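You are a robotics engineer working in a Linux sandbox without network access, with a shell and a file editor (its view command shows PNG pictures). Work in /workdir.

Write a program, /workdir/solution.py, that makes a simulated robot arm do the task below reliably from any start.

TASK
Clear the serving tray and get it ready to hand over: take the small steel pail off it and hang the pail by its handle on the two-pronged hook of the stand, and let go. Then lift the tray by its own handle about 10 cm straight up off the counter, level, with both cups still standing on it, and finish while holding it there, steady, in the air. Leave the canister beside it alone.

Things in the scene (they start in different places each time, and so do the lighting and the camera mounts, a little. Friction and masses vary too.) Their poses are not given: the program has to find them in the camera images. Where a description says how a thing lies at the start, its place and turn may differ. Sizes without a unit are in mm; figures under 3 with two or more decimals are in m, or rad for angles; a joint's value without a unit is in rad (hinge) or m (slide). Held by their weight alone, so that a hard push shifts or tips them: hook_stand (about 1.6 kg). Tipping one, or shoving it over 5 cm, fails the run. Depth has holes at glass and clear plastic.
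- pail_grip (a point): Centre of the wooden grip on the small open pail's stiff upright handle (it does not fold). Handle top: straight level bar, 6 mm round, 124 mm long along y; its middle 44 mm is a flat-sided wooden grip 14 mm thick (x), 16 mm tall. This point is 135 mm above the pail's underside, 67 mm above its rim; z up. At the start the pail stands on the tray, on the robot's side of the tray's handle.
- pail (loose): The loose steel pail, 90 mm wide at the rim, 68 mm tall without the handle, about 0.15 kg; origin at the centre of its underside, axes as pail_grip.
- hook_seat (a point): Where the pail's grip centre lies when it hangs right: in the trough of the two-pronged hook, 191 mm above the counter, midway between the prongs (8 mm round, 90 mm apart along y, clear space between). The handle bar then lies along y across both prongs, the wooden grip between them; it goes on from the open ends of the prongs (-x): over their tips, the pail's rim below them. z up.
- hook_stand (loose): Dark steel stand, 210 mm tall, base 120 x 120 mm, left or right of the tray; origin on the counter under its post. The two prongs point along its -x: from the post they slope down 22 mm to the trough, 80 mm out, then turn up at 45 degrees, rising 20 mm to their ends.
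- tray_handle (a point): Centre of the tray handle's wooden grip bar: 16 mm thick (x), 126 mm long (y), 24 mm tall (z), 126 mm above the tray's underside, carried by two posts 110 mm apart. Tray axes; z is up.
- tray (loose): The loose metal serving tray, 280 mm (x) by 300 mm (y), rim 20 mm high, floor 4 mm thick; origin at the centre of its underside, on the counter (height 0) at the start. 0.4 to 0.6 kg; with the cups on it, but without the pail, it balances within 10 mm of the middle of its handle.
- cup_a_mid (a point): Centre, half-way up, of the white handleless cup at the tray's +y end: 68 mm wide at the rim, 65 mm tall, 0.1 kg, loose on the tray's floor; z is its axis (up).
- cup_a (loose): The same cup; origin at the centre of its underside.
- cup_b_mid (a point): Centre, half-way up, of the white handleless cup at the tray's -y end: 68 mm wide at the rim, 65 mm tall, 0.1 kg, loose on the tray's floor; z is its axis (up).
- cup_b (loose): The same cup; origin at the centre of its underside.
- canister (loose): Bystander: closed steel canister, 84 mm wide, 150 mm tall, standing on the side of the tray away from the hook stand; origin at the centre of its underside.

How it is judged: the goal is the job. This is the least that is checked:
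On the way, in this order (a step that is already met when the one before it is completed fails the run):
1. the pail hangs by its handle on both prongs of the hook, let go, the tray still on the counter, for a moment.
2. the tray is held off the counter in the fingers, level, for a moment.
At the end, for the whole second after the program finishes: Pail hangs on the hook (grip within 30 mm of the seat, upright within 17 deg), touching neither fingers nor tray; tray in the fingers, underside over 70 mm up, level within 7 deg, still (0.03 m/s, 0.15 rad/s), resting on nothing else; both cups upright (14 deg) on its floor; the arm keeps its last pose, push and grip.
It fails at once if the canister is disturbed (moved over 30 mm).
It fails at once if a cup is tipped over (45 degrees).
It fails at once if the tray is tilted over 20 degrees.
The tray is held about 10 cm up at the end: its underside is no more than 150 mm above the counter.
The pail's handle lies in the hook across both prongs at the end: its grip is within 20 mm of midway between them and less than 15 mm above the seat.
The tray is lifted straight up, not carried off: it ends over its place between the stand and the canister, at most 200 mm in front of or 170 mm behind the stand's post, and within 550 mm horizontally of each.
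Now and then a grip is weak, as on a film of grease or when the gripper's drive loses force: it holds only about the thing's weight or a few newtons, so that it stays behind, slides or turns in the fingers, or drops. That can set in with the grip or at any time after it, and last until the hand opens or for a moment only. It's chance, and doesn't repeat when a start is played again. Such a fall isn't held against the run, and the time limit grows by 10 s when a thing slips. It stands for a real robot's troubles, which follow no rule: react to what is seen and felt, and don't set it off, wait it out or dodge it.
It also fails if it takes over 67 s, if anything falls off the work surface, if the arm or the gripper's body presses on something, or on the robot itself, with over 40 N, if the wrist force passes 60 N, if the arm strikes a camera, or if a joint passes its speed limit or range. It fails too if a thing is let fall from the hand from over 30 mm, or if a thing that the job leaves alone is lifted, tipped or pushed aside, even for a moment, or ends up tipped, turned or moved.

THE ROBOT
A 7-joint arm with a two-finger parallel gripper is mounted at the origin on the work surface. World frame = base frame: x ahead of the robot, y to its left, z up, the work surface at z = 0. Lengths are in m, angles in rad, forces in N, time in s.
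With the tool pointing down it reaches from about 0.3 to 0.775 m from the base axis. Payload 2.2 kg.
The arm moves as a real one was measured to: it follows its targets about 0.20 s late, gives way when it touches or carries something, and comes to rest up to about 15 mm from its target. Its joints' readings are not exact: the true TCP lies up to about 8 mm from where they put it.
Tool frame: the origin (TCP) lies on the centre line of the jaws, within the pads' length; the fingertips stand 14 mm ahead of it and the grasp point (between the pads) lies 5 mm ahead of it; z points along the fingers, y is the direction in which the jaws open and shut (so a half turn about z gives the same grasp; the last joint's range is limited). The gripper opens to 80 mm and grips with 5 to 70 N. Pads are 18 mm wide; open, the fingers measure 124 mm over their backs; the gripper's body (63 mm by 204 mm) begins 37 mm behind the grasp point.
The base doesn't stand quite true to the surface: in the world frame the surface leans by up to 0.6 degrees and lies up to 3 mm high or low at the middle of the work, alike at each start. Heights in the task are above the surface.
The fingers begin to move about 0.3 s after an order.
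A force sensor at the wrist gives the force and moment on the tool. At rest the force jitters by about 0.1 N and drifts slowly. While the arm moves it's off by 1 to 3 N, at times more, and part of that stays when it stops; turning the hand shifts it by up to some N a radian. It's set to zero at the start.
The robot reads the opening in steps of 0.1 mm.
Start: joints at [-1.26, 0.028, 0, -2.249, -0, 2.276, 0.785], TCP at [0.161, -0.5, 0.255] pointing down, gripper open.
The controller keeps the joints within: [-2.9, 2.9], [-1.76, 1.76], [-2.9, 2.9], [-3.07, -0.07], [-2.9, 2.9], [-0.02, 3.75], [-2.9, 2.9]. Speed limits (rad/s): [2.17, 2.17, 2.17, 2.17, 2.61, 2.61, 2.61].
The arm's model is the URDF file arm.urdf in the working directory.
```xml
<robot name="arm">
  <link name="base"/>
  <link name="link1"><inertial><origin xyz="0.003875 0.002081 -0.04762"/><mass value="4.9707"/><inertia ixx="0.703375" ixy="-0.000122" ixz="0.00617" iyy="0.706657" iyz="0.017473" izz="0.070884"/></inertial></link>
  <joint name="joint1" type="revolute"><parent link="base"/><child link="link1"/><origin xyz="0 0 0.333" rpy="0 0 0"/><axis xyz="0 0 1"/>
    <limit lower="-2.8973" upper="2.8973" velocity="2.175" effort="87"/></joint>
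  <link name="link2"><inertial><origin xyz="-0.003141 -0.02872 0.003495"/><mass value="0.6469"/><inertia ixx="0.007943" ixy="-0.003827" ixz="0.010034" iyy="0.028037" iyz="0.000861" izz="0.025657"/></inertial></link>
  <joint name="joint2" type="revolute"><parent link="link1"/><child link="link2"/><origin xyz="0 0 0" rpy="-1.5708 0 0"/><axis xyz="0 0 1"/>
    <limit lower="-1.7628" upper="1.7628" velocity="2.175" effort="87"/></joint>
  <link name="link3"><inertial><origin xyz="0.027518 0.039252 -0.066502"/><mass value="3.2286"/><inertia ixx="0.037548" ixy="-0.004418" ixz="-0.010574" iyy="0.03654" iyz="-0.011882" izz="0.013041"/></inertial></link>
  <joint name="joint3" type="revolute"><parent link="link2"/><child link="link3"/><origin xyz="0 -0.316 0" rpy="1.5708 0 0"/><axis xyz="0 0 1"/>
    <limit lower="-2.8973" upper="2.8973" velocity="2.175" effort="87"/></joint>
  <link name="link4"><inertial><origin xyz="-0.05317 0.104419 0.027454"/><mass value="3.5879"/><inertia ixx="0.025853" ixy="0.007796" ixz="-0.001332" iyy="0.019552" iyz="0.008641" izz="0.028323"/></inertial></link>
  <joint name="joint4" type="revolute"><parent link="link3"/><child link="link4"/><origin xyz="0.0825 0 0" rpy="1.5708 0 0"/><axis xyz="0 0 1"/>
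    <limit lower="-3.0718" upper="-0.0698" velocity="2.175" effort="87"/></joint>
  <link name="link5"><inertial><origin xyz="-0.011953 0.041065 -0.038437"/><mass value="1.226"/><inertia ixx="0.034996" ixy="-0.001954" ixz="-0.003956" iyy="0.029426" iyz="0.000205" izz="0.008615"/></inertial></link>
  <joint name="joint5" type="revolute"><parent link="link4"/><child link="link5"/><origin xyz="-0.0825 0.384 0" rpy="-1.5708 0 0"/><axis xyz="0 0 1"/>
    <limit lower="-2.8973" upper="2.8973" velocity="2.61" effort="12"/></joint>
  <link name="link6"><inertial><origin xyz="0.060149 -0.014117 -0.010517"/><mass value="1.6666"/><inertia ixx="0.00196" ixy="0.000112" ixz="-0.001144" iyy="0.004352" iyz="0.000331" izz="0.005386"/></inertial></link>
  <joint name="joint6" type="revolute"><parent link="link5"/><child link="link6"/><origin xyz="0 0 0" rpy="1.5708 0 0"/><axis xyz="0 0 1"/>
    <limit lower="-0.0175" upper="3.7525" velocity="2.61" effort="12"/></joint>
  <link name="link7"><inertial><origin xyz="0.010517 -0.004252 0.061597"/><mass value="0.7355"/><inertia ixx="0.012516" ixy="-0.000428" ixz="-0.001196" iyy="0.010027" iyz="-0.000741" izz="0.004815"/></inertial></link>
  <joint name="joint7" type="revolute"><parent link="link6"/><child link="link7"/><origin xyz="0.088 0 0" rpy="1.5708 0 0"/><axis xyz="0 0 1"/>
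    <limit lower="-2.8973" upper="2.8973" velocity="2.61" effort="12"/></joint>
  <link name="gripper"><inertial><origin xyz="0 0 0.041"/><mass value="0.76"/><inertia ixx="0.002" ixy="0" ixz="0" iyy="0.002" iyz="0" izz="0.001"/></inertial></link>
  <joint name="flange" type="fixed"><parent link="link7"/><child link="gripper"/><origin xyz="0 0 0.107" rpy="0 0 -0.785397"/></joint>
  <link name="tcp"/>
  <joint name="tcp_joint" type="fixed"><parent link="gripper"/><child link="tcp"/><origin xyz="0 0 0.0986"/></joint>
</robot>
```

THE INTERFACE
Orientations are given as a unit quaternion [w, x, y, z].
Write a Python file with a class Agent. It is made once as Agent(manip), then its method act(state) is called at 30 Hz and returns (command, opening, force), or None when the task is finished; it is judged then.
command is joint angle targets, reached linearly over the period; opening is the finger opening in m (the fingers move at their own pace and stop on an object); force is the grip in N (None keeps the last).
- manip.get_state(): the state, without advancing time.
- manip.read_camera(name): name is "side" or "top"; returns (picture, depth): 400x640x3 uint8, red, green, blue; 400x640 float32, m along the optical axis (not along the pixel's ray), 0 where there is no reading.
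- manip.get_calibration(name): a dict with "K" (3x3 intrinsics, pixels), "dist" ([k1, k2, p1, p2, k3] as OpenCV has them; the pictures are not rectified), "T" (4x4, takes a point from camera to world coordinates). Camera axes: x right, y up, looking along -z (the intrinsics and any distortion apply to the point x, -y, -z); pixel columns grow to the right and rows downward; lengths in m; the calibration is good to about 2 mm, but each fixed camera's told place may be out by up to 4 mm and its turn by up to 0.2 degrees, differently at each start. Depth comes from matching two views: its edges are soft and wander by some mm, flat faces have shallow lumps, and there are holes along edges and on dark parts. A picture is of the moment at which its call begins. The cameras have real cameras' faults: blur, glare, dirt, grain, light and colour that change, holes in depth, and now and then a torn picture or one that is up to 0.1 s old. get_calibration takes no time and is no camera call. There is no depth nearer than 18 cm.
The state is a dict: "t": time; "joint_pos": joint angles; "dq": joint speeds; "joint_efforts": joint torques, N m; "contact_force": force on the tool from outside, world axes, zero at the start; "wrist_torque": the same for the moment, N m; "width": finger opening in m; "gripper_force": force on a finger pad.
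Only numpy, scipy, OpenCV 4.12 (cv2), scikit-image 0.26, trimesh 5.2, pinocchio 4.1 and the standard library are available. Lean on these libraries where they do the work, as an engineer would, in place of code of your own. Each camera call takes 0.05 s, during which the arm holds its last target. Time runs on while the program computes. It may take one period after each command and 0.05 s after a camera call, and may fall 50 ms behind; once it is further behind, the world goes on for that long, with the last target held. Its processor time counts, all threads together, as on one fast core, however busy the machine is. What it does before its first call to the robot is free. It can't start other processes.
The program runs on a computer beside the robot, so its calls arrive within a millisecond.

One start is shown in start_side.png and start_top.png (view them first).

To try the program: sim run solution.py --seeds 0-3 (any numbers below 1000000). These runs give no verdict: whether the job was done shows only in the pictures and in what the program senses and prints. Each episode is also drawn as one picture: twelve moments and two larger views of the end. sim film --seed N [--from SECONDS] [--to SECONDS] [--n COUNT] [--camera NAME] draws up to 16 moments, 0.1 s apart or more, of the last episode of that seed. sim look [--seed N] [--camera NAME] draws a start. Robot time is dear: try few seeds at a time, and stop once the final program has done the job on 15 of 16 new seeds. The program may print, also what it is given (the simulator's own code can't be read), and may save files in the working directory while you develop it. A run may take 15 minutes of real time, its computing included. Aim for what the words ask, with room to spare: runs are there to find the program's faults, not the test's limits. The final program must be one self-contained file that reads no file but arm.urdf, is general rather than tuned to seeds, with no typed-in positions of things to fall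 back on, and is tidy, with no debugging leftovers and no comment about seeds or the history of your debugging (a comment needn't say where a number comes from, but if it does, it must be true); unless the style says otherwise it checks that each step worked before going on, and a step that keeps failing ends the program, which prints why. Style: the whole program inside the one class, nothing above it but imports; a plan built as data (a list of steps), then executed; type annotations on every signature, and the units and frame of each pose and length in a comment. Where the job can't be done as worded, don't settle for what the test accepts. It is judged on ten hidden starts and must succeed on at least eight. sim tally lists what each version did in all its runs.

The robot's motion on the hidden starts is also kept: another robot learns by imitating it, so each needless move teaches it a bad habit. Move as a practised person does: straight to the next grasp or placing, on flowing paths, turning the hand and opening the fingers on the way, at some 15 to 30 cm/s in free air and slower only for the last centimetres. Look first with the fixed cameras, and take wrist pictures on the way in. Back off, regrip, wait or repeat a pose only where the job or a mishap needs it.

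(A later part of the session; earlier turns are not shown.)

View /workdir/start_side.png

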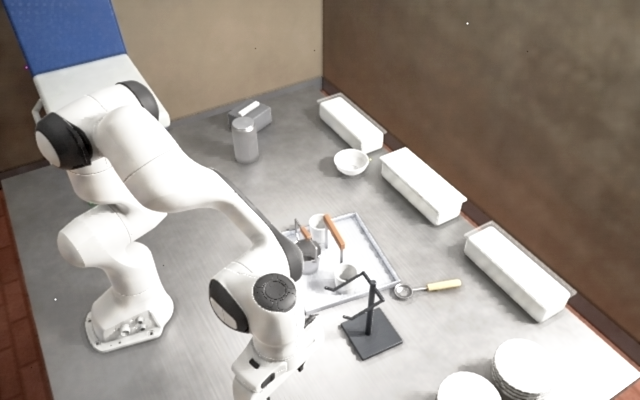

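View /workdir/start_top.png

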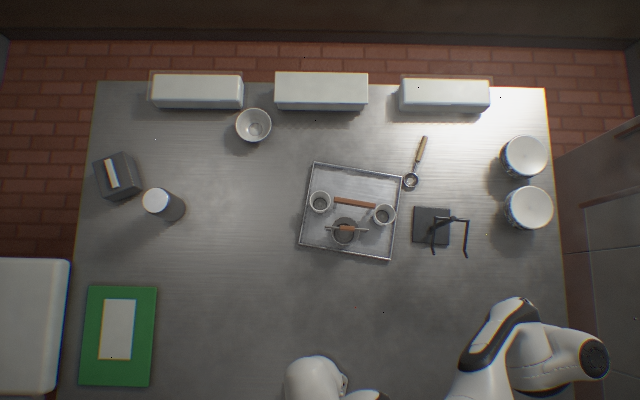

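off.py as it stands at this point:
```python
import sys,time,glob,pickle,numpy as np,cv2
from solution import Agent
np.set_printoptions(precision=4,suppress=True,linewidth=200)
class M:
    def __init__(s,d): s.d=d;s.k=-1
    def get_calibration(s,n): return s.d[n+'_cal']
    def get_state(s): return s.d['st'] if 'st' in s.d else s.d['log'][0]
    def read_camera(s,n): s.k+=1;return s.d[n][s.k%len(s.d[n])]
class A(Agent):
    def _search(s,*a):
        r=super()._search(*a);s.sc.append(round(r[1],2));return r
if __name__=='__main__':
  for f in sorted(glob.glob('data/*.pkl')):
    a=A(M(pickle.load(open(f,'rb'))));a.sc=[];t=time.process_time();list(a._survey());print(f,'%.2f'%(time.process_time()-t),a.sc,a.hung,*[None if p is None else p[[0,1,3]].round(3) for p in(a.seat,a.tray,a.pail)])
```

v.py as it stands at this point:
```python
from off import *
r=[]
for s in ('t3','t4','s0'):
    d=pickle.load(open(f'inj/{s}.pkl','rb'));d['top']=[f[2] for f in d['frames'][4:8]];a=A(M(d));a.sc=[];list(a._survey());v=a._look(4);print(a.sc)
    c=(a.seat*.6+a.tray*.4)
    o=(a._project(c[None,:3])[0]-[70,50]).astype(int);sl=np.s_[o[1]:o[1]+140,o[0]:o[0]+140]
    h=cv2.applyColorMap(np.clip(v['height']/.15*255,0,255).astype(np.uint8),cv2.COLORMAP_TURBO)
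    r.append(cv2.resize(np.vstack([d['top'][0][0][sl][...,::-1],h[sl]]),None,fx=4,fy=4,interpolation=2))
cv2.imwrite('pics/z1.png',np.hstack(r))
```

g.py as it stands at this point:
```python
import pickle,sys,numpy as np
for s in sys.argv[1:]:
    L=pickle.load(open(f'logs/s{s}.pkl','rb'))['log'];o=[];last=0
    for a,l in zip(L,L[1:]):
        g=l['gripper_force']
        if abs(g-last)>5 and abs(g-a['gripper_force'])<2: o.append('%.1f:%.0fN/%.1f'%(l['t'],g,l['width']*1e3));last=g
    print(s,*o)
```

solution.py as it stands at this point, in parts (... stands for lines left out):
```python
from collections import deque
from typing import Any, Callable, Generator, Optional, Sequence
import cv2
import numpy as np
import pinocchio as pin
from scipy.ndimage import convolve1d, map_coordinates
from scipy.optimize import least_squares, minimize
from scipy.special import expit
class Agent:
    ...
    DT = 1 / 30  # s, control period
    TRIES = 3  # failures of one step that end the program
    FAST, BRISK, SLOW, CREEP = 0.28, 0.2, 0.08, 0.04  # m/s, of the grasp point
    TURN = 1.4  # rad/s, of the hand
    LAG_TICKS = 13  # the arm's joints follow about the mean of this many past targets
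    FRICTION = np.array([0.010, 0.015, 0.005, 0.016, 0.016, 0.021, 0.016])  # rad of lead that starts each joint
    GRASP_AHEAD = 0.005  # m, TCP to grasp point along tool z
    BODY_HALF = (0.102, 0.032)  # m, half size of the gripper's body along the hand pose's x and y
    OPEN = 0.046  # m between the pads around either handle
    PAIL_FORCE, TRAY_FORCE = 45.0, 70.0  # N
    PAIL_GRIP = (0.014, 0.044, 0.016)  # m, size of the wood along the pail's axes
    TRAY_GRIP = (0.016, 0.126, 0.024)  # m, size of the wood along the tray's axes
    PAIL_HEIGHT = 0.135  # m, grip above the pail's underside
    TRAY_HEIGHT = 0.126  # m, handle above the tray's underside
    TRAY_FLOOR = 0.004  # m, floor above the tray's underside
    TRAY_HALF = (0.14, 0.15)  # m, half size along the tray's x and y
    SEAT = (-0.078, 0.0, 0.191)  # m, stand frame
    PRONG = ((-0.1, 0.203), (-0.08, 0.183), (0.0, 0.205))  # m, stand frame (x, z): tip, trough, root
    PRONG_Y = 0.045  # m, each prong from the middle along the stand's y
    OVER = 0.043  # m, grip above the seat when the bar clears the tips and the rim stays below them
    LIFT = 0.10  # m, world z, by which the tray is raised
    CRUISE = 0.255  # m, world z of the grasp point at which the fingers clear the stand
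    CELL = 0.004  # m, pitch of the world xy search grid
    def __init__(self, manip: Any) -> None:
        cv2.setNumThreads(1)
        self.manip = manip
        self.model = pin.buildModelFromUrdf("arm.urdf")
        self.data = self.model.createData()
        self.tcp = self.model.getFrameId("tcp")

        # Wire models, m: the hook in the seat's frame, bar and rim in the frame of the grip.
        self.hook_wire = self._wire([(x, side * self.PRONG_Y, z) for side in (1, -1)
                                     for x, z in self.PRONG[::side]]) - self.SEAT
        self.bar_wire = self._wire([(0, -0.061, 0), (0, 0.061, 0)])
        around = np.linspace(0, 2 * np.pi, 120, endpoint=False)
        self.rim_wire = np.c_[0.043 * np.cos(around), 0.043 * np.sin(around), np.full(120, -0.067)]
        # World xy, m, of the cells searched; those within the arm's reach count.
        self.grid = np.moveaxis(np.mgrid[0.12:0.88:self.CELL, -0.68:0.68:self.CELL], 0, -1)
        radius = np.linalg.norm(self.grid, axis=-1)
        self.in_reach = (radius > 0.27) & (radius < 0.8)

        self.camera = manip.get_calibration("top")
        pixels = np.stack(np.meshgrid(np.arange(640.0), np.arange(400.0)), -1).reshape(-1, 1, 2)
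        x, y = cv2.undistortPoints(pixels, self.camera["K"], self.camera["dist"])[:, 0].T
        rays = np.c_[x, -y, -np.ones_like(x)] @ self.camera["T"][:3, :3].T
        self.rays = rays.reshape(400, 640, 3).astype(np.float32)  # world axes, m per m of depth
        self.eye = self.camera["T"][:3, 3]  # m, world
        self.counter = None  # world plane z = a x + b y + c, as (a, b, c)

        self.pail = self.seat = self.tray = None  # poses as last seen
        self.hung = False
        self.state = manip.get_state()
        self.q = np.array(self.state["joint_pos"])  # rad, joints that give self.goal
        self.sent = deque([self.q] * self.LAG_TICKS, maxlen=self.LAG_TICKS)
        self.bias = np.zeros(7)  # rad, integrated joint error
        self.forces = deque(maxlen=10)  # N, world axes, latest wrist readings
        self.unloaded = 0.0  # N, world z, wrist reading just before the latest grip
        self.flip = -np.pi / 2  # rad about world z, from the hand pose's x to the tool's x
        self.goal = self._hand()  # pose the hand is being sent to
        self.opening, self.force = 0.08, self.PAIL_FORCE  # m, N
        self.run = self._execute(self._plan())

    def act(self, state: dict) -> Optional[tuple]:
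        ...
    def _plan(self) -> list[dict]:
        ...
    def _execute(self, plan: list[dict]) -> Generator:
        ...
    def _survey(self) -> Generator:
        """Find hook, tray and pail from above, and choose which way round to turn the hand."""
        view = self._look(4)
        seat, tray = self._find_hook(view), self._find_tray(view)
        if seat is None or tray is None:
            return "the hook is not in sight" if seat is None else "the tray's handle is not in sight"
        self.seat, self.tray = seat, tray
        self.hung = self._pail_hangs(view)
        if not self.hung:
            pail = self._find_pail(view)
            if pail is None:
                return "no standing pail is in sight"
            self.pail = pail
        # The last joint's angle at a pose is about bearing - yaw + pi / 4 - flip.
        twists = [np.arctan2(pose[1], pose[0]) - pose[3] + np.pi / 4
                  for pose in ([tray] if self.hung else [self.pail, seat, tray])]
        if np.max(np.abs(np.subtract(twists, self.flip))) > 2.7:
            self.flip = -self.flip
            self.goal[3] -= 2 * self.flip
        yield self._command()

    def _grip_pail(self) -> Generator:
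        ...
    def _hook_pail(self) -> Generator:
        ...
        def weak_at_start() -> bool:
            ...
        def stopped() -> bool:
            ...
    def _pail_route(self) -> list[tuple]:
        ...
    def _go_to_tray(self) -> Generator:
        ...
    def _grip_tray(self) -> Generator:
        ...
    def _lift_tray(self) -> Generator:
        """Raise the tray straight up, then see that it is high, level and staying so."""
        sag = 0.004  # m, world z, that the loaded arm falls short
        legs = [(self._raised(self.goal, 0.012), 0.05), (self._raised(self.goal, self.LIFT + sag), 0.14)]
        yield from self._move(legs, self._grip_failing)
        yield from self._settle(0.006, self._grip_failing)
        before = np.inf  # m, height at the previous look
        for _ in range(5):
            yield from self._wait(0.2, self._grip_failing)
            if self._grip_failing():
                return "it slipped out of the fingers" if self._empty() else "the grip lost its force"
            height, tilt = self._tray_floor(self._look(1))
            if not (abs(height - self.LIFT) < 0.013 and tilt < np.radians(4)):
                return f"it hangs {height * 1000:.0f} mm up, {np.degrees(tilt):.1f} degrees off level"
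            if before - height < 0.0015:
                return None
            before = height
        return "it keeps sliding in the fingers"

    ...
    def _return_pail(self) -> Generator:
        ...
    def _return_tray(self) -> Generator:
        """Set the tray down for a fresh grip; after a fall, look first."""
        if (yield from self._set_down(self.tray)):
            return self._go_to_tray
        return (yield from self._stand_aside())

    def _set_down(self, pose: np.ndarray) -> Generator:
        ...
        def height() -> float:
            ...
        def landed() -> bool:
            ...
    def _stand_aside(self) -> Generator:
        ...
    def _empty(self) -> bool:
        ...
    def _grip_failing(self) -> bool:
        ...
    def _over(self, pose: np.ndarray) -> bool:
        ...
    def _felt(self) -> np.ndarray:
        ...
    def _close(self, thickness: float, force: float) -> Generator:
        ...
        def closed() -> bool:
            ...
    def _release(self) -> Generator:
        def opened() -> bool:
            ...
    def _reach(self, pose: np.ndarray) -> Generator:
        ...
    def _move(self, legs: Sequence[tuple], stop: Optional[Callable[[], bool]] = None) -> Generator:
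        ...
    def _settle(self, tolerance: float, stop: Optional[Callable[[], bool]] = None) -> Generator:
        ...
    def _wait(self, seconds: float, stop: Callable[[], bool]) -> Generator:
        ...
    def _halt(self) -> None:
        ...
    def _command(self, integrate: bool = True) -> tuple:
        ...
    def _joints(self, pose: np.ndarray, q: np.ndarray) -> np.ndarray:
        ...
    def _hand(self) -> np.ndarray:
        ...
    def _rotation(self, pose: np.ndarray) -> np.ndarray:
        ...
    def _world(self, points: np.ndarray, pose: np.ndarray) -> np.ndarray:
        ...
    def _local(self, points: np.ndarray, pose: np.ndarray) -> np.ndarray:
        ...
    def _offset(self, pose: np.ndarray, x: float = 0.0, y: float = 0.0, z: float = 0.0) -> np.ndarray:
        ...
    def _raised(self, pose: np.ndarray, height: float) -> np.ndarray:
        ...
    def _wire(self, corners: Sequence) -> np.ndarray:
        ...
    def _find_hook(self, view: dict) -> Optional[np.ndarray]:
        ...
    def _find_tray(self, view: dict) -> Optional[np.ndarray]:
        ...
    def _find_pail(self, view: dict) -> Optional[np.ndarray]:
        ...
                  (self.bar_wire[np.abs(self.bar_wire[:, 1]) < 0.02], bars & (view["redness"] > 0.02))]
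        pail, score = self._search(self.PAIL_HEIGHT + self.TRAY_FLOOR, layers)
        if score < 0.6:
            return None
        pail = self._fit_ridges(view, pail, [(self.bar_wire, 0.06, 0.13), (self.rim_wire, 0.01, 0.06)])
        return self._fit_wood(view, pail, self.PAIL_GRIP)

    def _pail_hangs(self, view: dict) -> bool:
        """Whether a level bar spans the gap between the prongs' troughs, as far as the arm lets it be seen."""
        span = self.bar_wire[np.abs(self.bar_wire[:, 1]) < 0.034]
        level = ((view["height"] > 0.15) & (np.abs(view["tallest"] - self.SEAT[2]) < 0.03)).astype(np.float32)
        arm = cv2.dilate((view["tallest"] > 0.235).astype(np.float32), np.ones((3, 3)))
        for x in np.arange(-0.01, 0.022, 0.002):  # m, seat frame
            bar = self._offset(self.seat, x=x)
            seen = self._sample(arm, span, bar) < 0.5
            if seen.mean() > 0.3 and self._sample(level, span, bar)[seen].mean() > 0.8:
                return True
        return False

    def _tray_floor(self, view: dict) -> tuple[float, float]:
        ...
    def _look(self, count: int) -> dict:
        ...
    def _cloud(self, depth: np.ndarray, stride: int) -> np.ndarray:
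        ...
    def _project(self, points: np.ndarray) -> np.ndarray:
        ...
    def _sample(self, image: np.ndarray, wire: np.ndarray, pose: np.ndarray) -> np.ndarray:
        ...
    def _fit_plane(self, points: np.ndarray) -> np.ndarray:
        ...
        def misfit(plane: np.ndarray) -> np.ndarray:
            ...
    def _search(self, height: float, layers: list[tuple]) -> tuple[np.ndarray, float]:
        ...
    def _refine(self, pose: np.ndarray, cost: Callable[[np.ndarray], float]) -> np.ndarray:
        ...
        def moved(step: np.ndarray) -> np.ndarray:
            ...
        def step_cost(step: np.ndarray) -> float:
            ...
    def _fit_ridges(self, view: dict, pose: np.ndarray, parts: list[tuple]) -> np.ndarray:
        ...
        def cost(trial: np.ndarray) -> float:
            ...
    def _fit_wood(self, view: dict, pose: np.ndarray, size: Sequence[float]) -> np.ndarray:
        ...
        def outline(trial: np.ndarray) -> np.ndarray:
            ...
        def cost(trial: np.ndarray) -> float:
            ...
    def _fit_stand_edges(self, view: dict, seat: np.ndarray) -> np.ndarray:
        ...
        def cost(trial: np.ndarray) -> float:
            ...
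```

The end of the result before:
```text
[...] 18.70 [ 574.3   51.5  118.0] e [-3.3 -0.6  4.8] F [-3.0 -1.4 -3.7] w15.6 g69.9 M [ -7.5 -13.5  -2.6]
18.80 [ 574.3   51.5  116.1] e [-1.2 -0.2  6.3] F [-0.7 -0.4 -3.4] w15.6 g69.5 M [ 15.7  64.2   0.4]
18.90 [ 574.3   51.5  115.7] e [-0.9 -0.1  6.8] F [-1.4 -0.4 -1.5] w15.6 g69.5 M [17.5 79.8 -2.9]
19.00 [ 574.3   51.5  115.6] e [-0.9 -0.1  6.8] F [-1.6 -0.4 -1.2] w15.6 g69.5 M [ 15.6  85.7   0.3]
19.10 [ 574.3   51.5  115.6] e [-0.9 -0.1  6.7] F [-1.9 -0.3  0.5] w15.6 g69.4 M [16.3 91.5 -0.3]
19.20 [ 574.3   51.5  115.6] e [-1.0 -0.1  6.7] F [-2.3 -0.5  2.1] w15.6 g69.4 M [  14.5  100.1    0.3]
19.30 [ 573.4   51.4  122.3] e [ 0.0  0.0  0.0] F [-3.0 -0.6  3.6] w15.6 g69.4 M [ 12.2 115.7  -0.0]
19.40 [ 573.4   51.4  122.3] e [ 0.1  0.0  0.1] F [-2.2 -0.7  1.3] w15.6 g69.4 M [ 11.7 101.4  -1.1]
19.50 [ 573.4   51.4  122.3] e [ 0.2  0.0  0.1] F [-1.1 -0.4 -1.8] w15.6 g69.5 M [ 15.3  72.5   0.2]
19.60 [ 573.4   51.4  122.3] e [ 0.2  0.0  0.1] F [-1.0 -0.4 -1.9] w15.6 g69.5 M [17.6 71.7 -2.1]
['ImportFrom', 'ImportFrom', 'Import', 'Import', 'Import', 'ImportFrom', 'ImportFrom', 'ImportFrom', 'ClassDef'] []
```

```bash
cd /workdir; sim run solution.py --seeds 200-215 > final.txt; grep -v -e drawn -e printed: final.txt; python - <<'E'
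import re,cv2,numpy as np
F=re.findall(r'seed (\d+) drawn, picture: (\S+)',open('final.txt').read());T=[]
for s,f in F:
    I=cv2.imread(f);a=np.hstack([I[770:1010,60:540],I[750:1080,740:1130][::1]][0:1]+[cv2.resize(I[760:1080,740:1140],(300,240))]);a=cv2.resize(a,None,fx=1.25,fy=1.25,interpolation=2);cv2.putText(a,s,(5,22),0,.8,(0,255,0),2);T.append(a)
print(len(T))
for k in(0,1): cv2.imwrite(f'pics/z{k+1}.png',np.vstack([np.hstack(T[i:i+2]) for i in range(8*k,8*k+8,2)]))
E
sim tally
```

View /workdir/pics/z1.png

View /workdir/pics/z2.png

```text
seed 200: ran (16.84 s, 0.79 s of it while the program computed)
  peaks (forces smoothed over 0.04 s; joint_speed as a share of its limit): {'wrist_N': 9.21, 'joint_speed': 0.35}
    Done: the pail hangs on the hook and the tray is held up.
seed 201: ran (17.24 s, 0.72 s of it while the program computed)
  peaks (forces smoothed over 0.04 s; joint_speed as a share of its limit): {'wrist_N': 10.55, 'joint_speed': 0.33}
    Done: the pail hangs on the hook and the tray is held up.
seed 202: ran (16.87 s, 0.72 s of it while the program computed)
  peaks (forces smoothed over 0.04 s; joint_speed as a share of its limit): {'wrist_N': 8.14, 'joint_speed': 0.3}
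    Done: the pail hangs on the hook and the tray is held up.
seed 203: ran (19.49 s, 0.74 s of it while the program computed)
  peaks (forces smoothed over 0.04 s; joint_speed as a share of its limit): {'wrist_N': 8.8, 'joint_speed': 0.34}
    5.3 s: could not hook the pail on: the grip lost its force
    Done: the pail hangs on the hook and the tray is held up.
seed 204: ran (19.59 s, 0.76 s of it while the program computed)
  peaks (forces smoothed over 0.04 s; joint_speed as a share of its limit): {'wrist_N': 8.84, 'joint_speed': 0.35}
    14.0 s: could not lift and hold the tray: the grip lost its force
    Done: the pail hangs on the hook and the tray is held up.
seed 205: ran (17.25 s, 0.7 s of it while the program computed)
  peaks (forces smoothed over 0.04 s; joint_speed as a share of its limit): {'wrist_N': 9.54, 'joint_speed': 0.32}
    Done: the pail hangs on the hook and the tray is held up.
seed 206: ran (17.68 s, 0.67 s of it while the program computed)
  peaks (forces smoothed over 0.04 s; joint_speed as a share of its limit): {'wrist_N': 8.4, 'joint_speed': 0.36}
    Done: the pail hangs on the hook and the tray is held up.
seed 207: ran (16.43 s, 0.68 s of it while the program computed)
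  peaks (forces smoothed over 0.04 s; joint_speed as a share of its limit): {'wrist_N': 9.12, 'joint_speed': 0.36}
    Done: the pail hangs on the hook and the tray is held up.
seed 208: ran (17.12 s, 0.71 s of it while the program computed)
  peaks (forces smoothed over 0.04 s; joint_speed as a share of its limit): {'wrist_N': 9.8, 'joint_speed': 0.34}
    Done: the pail hangs on the hook and the tray is held up.
seed 209: ran (21.61 s, 0.69 s of it while the program computed)
  peaks (forces smoothed over 0.04 s; joint_speed as a share of its limit): {'wrist_N': 9.77, 'joint_speed': 0.33}
    6.0 s: could not hook the pail on: the grip lost its force
    Done: the pail hangs on the hook and the tray is held up.
seed 210: ran (17.51 s, 0.69 s of it while the program computed)
  peaks (forces smoothed over 0.04 s; joint_speed as a share of its limit): {'wrist_N': 10.24, 'joint_speed': 0.3}
    Done: the pail hangs on the hook and the tray is held up.
seed 211: ran (16.75 s, 0.7 s of it while the program computed)
  peaks (forces smoothed over 0.04 s; joint_speed as a share of its limit): {'wrist_N': 9.76, 'joint_speed': 0.3}
    Done: the pail hangs on the hook and the tray is held up.
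seed 212: ran (17.66 s, 0.71 s of it while the program computed)
  peaks (forces smoothed over 0.04 s; joint_speed as a share of its limit): {'wrist_N': 8.72, 'joint_speed': 0.36}
    Done: the pail hangs on the hook and the tray is held up.
seed 213: ran (17.57 s, 0.65 s of it while the program computed)
  peaks (forces smoothed over 0.04 s; joint_speed as a share of its limit): {'wrist_N': 8.84, 'joint_speed': 0.31}
    Done: the pail hangs on the hook and the tray is held up.
seed 214: ran (15.83 s, 0.68 s of it while the program computed)
  peaks (forces smoothed over 0.04 s; joint_speed as a share of its limit): {'wrist_N': 10.28, 'joint_speed': 0.31}
    Done: the pail hangs on the hook and the tray is held up.
seed 215: ran (17.06 s, 0.71 s of it while the program computed)
  peaks (forces smoothed over 0.04 s; joint_speed as a share of its limit): {'wrist_N': 9.98, 'joint_speed': 0.3}
    Done: the pail hangs on the hook and the tray is held up.
16 run
16
version 1, cap.py: 6 runs, on seeds 0-5; peak wrist force 0 N, highest fall 0 mm, largest shift of a thing to be left alone 0 mm
version 2, dev.py: 2 runs, on seeds 0-1; peak wrist force 19 N, highest fall 2 mm, largest shift of a thing to be left alone 0 mm
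version 3, dev.py: 4 runs, on seeds 0-3; peak wrist force 10 N, highest fall 0 mm, largest shift of a thing to be left alone 0 mm
version 4, dev.py: 8 runs, on seeds 4-11; peak wrist force 10 N, highest fall 1 mm, largest shift of a thing to be left alone 7 mm
version 5, dev.py: 6 runs, on seeds 0-5; peak wrist force 11 N, highest fall 72 mm, largest shift of a thing to be left alone 5 mm
version 6, cap.py: 24 runs, on seeds 20-43; peak wrist force 0 N, highest fall 0 mm, largest shift of a thing to be left alone 0 mm
version 7, dev.py: 8 runs, on seeds 100-107; peak wrist force 10 N, highest fall 0 mm, largest shift of a thing to be left alone 11 mm
version 8, dev.py: 3 runs, on seeds 1,3-4; peak wrist force 20 N, highest fall 71 mm, largest shift of a thing to be left alone 0 mm
version 9, dev.py: 1 runs, on seeds 1; peak wrist force 13 N, highest fall 1 mm, largest shift of a thing to be left alone 0 mm
version 10, solution.py as it stands: 16 runs, on seeds 200-215; peak wrist force 11 N, highest fall 3 mm, largest shift of a thing to be left alone 0 mm
```

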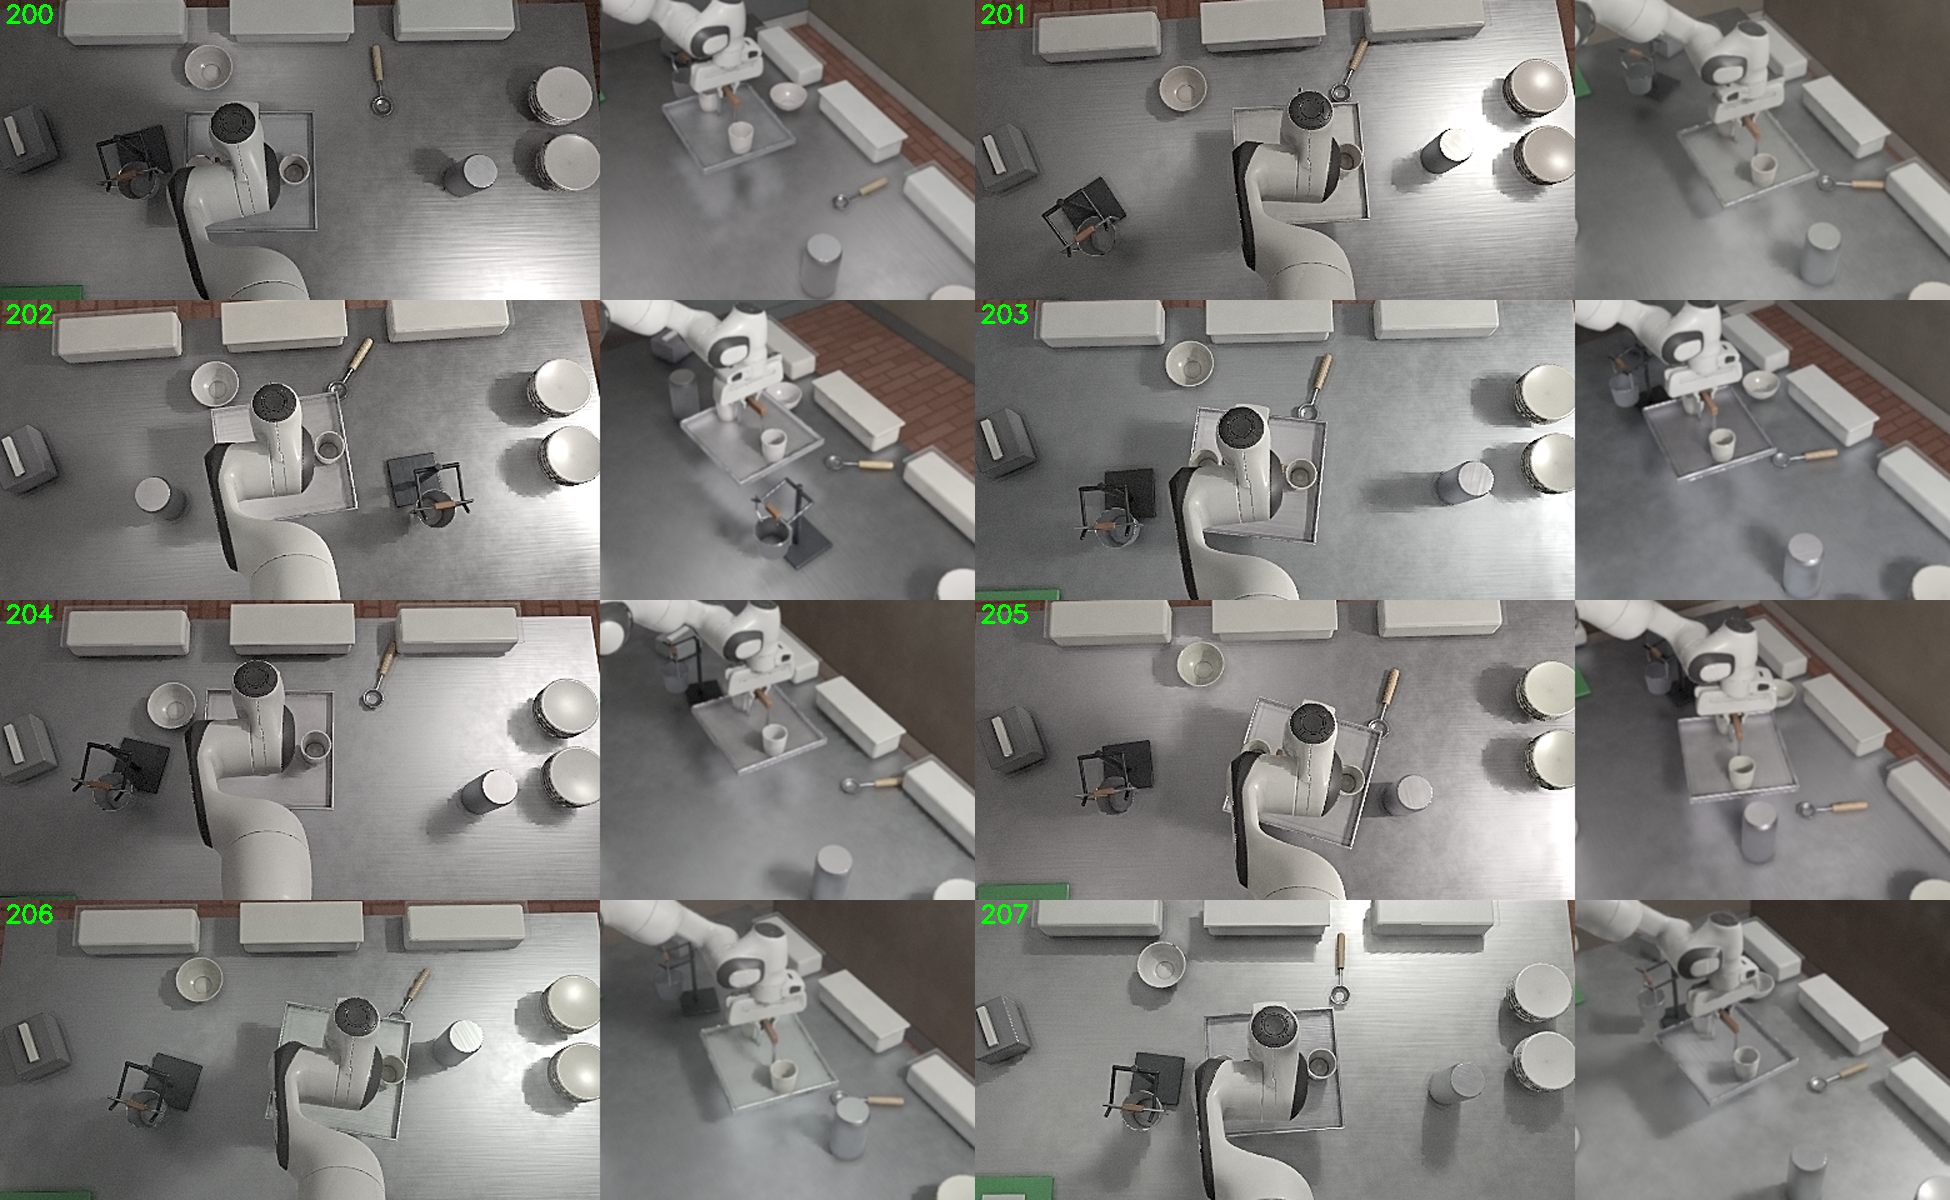

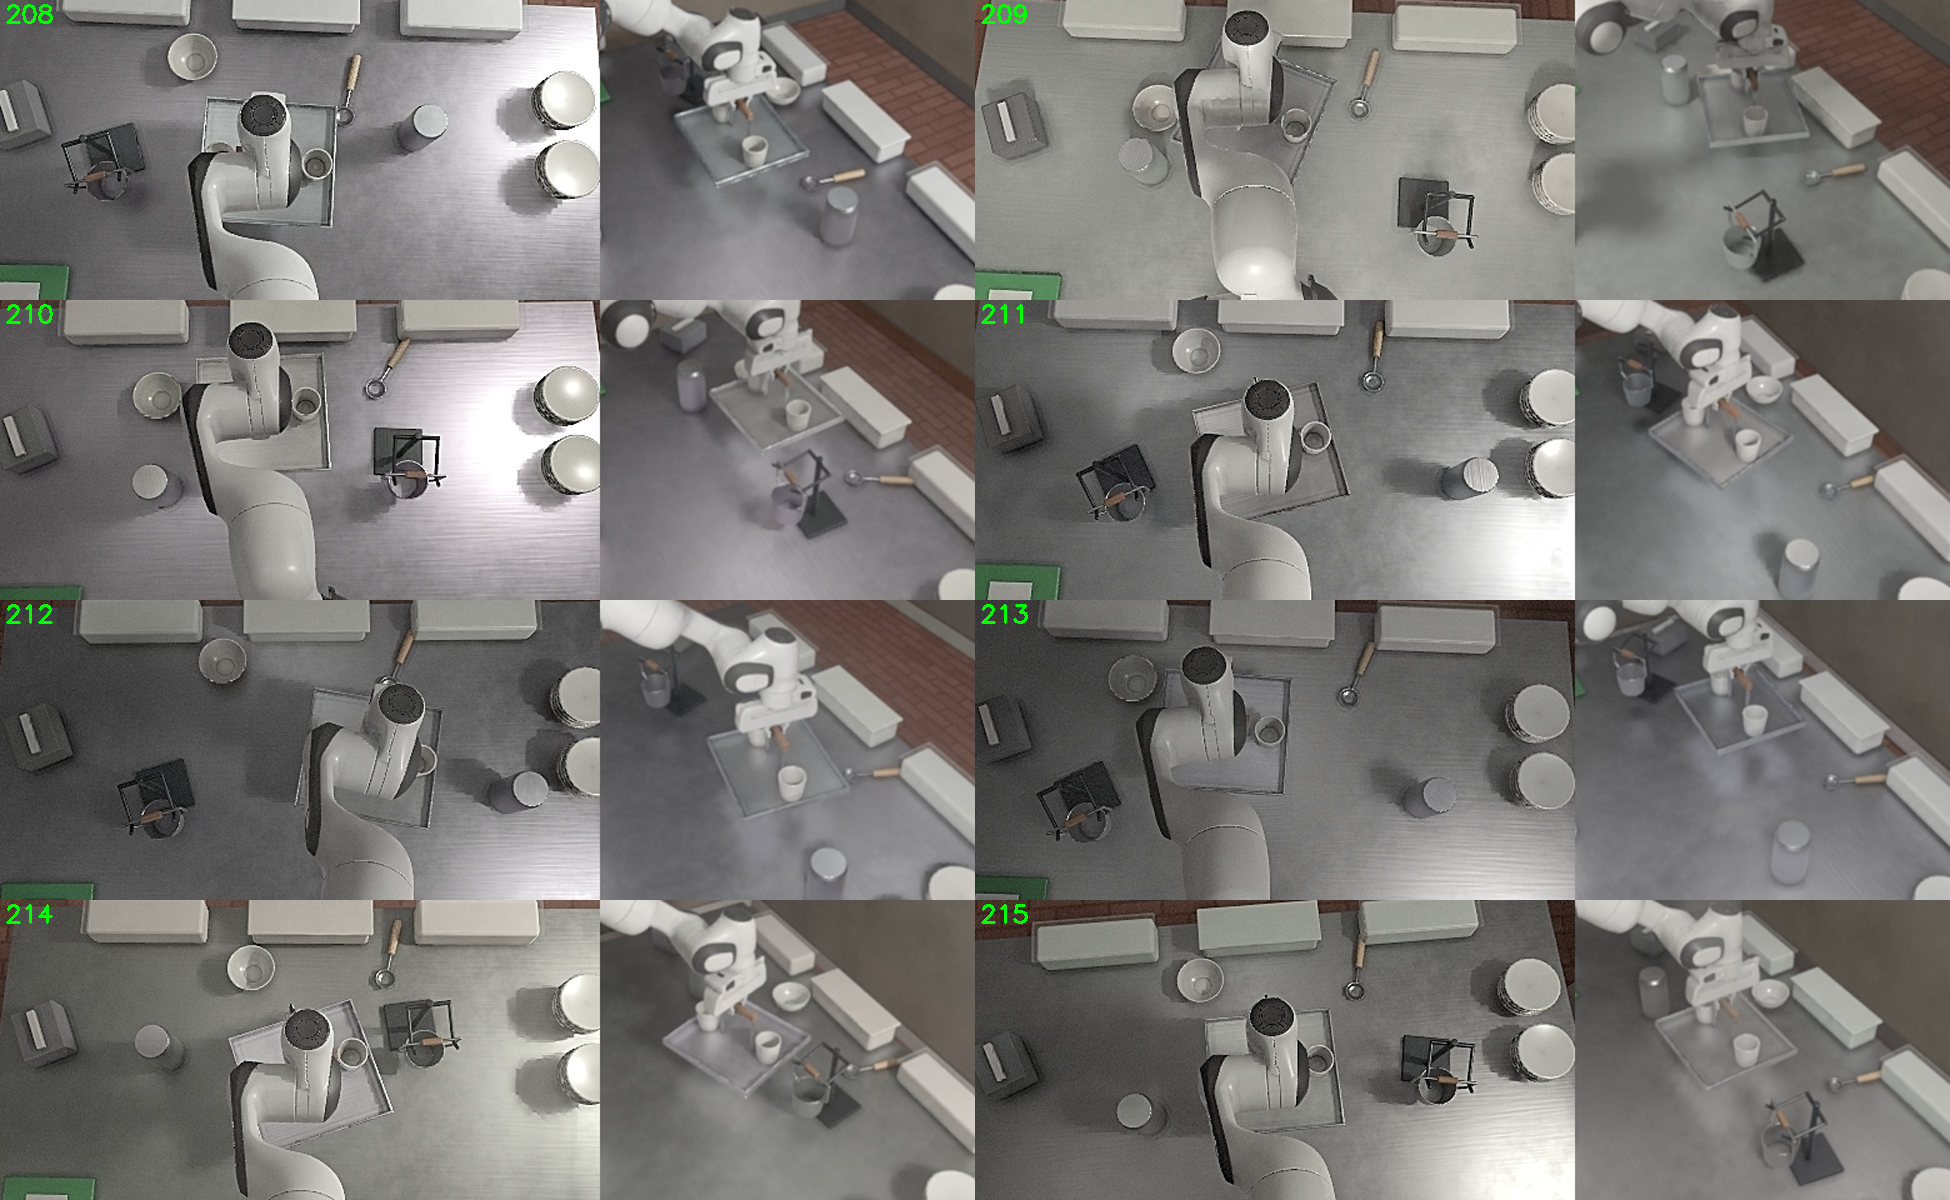

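```bash
cd /workdir; cat > v.py <<'E'
from off import *
T=[]
for f in ['inj/s5']+[f'logs/s{s}' for s in list(range(100,108))+[6,7,8,9,10,11]]:
    d=pickle.load(open(f+'.pkl','rb'));a=np.mean([x[2][0] for x in d['frames'][:4]],0);b=np.mean([x[0] for x in d['top']],0)
    a=a.mean(2);b=b.mean(2);b*=np.median(a/(b+1));k=130/np.median(a[100:280,100:540])
    I=np.clip(np.dstack([a,a,b])[60:280,70:570]*k,0,255).astype(np.uint8);I=cv2.resize(I,None,fx=1.3,fy=1.3,interpolation=2);cv2.putText(I,f,(5,20),0,.6,(0,255,0),2);T.append(I)
cv2.imwrite('pics/z1.png',np.vstack([np.hstack(T[i:i+3]) for i in range(0,15,3)]))
E
python v.py
```

View /workdir/pics/z1.png

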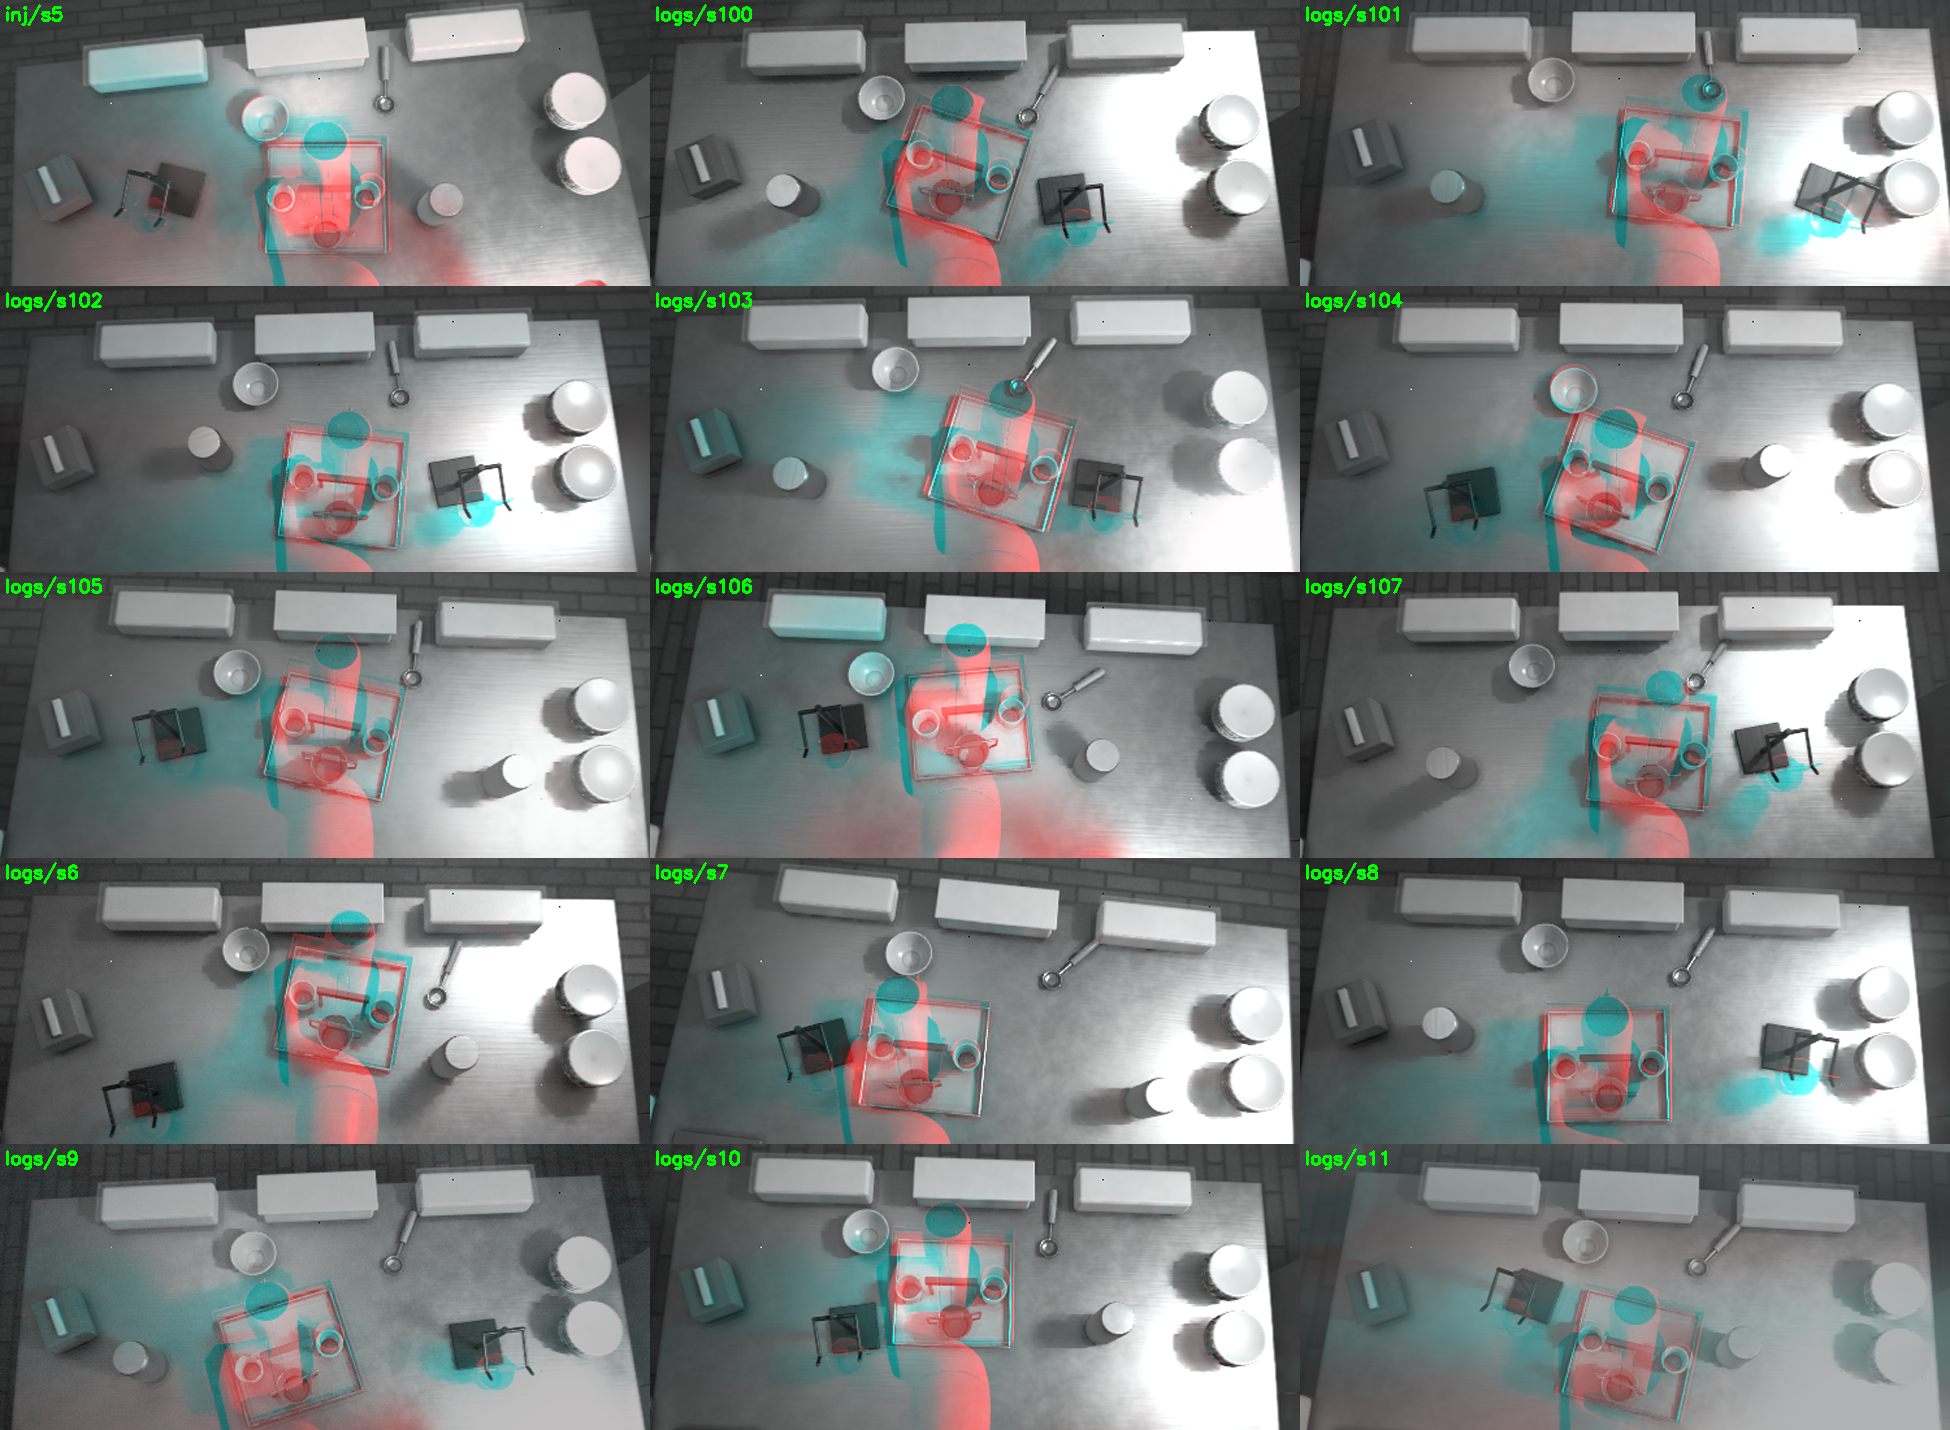

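```bash
cd /workdir; cp solution.py v2.py; python - <<'E'
import pickle
for s in range(100,108):
    d=pickle.load(open(f'logs/s{s}.pkl','rb'));pickle.dump(dict(st=d['log'][0],top_cal=d['top_cal'],top=[f[2] for f in d['frames'][:4]]),open(f'data/s{s}.pkl','wb'))
s=open('solution.py').read()
s=s.replace('''        self.hung = False
''','''        self.hung = False
        self.ease = np.zeros(2)  # m, tray x and y: shift that lets the rising tray clear its neighbours
''')
s=s.replace('''            self.pail = pail
''','''            self.pail = pail
        self.ease = self._find_room(view)
''')
s=s.replace('''    def _pail_hangs(''','''    def _find_room(self, view: dict) -> np.ndarray:
        """The least shift (m, tray x and y) that keeps the tray's edge clear of things standing beside it."""
        wanted = 0.014  # m between the tray's edge and a neighbour
        points = self._cloud(view["depth"], 1)
        if not self.hung:
            points = points[np.linalg.norm(points[:, :2] - self.pail[:2], axis=1) > 0.08]
        local = self._local(points, self._offset(self.tray, z=-self.TRAY_HEIGHT))
        beyond = np.max(np.abs(local[:, :2]) - self.TRAY_HALF, axis=1)
        cups = (np.abs(local[:, 0]) < 0.055) & (beyond < 0.012)
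        near = local[(beyond > -0.02) & (beyond < 0.04) & (local[:, 2] > 0.035) & (local[:, 2] < 0.16) & ~cups, :2]
        shifts = np.mgrid[-10:11, -10:11].reshape(2, -1).T * 0.002
        gaps = np.max(np.abs(near - shifts[:, None]) - self.TRAY_HALF, axis=2).min(axis=1, initial=wanted)
        return shifts[np.argmax(gaps - 0.3 * np.linalg.norm(shifts, axis=1))]

    def _pail_hangs(''')
s=s.replace('''"""Raise the tray straight up, then see that it is high, level and staying so."""''','''"""Raise the tray straight up, easing off any close neighbour as it leaves the counter,
        then see that it is high, level and staying so."""''')
s=s.replace('''        legs = [(self._raised(self.goal, 0.012), 0.05), (self._raised(self.goal, self.LIFT + sag), 0.14)]
        yield from self._move(legs, self._grip_failing)''','''        clear = self._offset(self.goal, *self.ease)
        legs = [(self._raised(self.goal, 0.012), 0.05)]
        if self.ease.any():
            legs.append((self._raised(clear, 0.024), 0.05))
        yield from self._move(legs + [(self._raised(clear, self.LIFT + sag), 0.14)], self._grip_failing)''')
s=s.replace('''        if (yield from self._set_down(self.tray)):
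''','''        eased = self._local(self.goal[:3], self.tray)[:2]  # m, tray x and y
        if self.ease.any() and not self._empty():
            self.tray, self.ease = self._offset(self.tray, *eased), np.round(self.ease - eased, 3)
        if (yield from self._set_down(self.tray)):
''')
open('solution.py','w').write(s)
E
cat > v.py <<'E'
from off import *
for f in sorted(glob.glob('data/s*.pkl')):
    a=Agent(M(pickle.load(open(f,'rb'))));t=time.process_time();list(a._survey());print(f[5:-4],a.ease*1e3,'%.2f'%(time.process_time()-t),end=' | ')
E
python v.py; awk 'length>120' solution.py
```

```text
s0 [0. 0.] 1.07 | s1 [0. 0.] 1.07 | s10 [0. 0.] 1.06 | s100 [0. 0.] 1.10 | s101 [0. 0.] 1.10 | s102 [0. 0.] 1.05 | s103 [0. 0.] 1.03 | s104 [0. 0.] 1.07 | s105 [0. 0.] 1.12 | s106 [0. 0.] 1.10 | s107 [0. 0.] 1.10 | s11 [0. 0.] 1.18 | s2 [0. 0.] 1.04 | s20 [0. 0.] 1.14 | s21 [0. 0.] 1.09 | s22 [0. 0.] 1.04 | s23 [0. 0.] 1.08 | s24 [0. 0.] 1.10 | s25 [0. 0.] 1.10 | s26 [0. 0.] 1.17 | s27 [0. 0.] 1.12 | s28 [0. 0.] 1.10 | s29 [0. 0.] 1.14 | s3 [0. 0.] 1.11 | s30 [0. 0.] 1.09 | s31 [0. 0.] 1.13 | s32 [0. 0.] 1.12 | s33 [0. 0.] 1.20 | s34 [0. 0.] 1.10 | s35 [0. 0.] 1.10 | s36 [0. 0.] 1.10 | s37 [0. 0.] 1.14 | s38 [0. 0.] 1.09 | s39 [0. 0.] 1.07 | s4 [0. 0.] 1.11 | s40 [0. 0.] 1.19 | s41 [0. 0.] 1.08 | s42 [0. 0.] 1.09 | s43 [0. 0.] 1.10 | s5 [0. 0.] 1.10 | s6 [0. 0.] 1.11 | s7 [0. 0.] 1.07 | s8 [0. 0.] 1.16 | s9 [0. 0.] 1.08 |
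```

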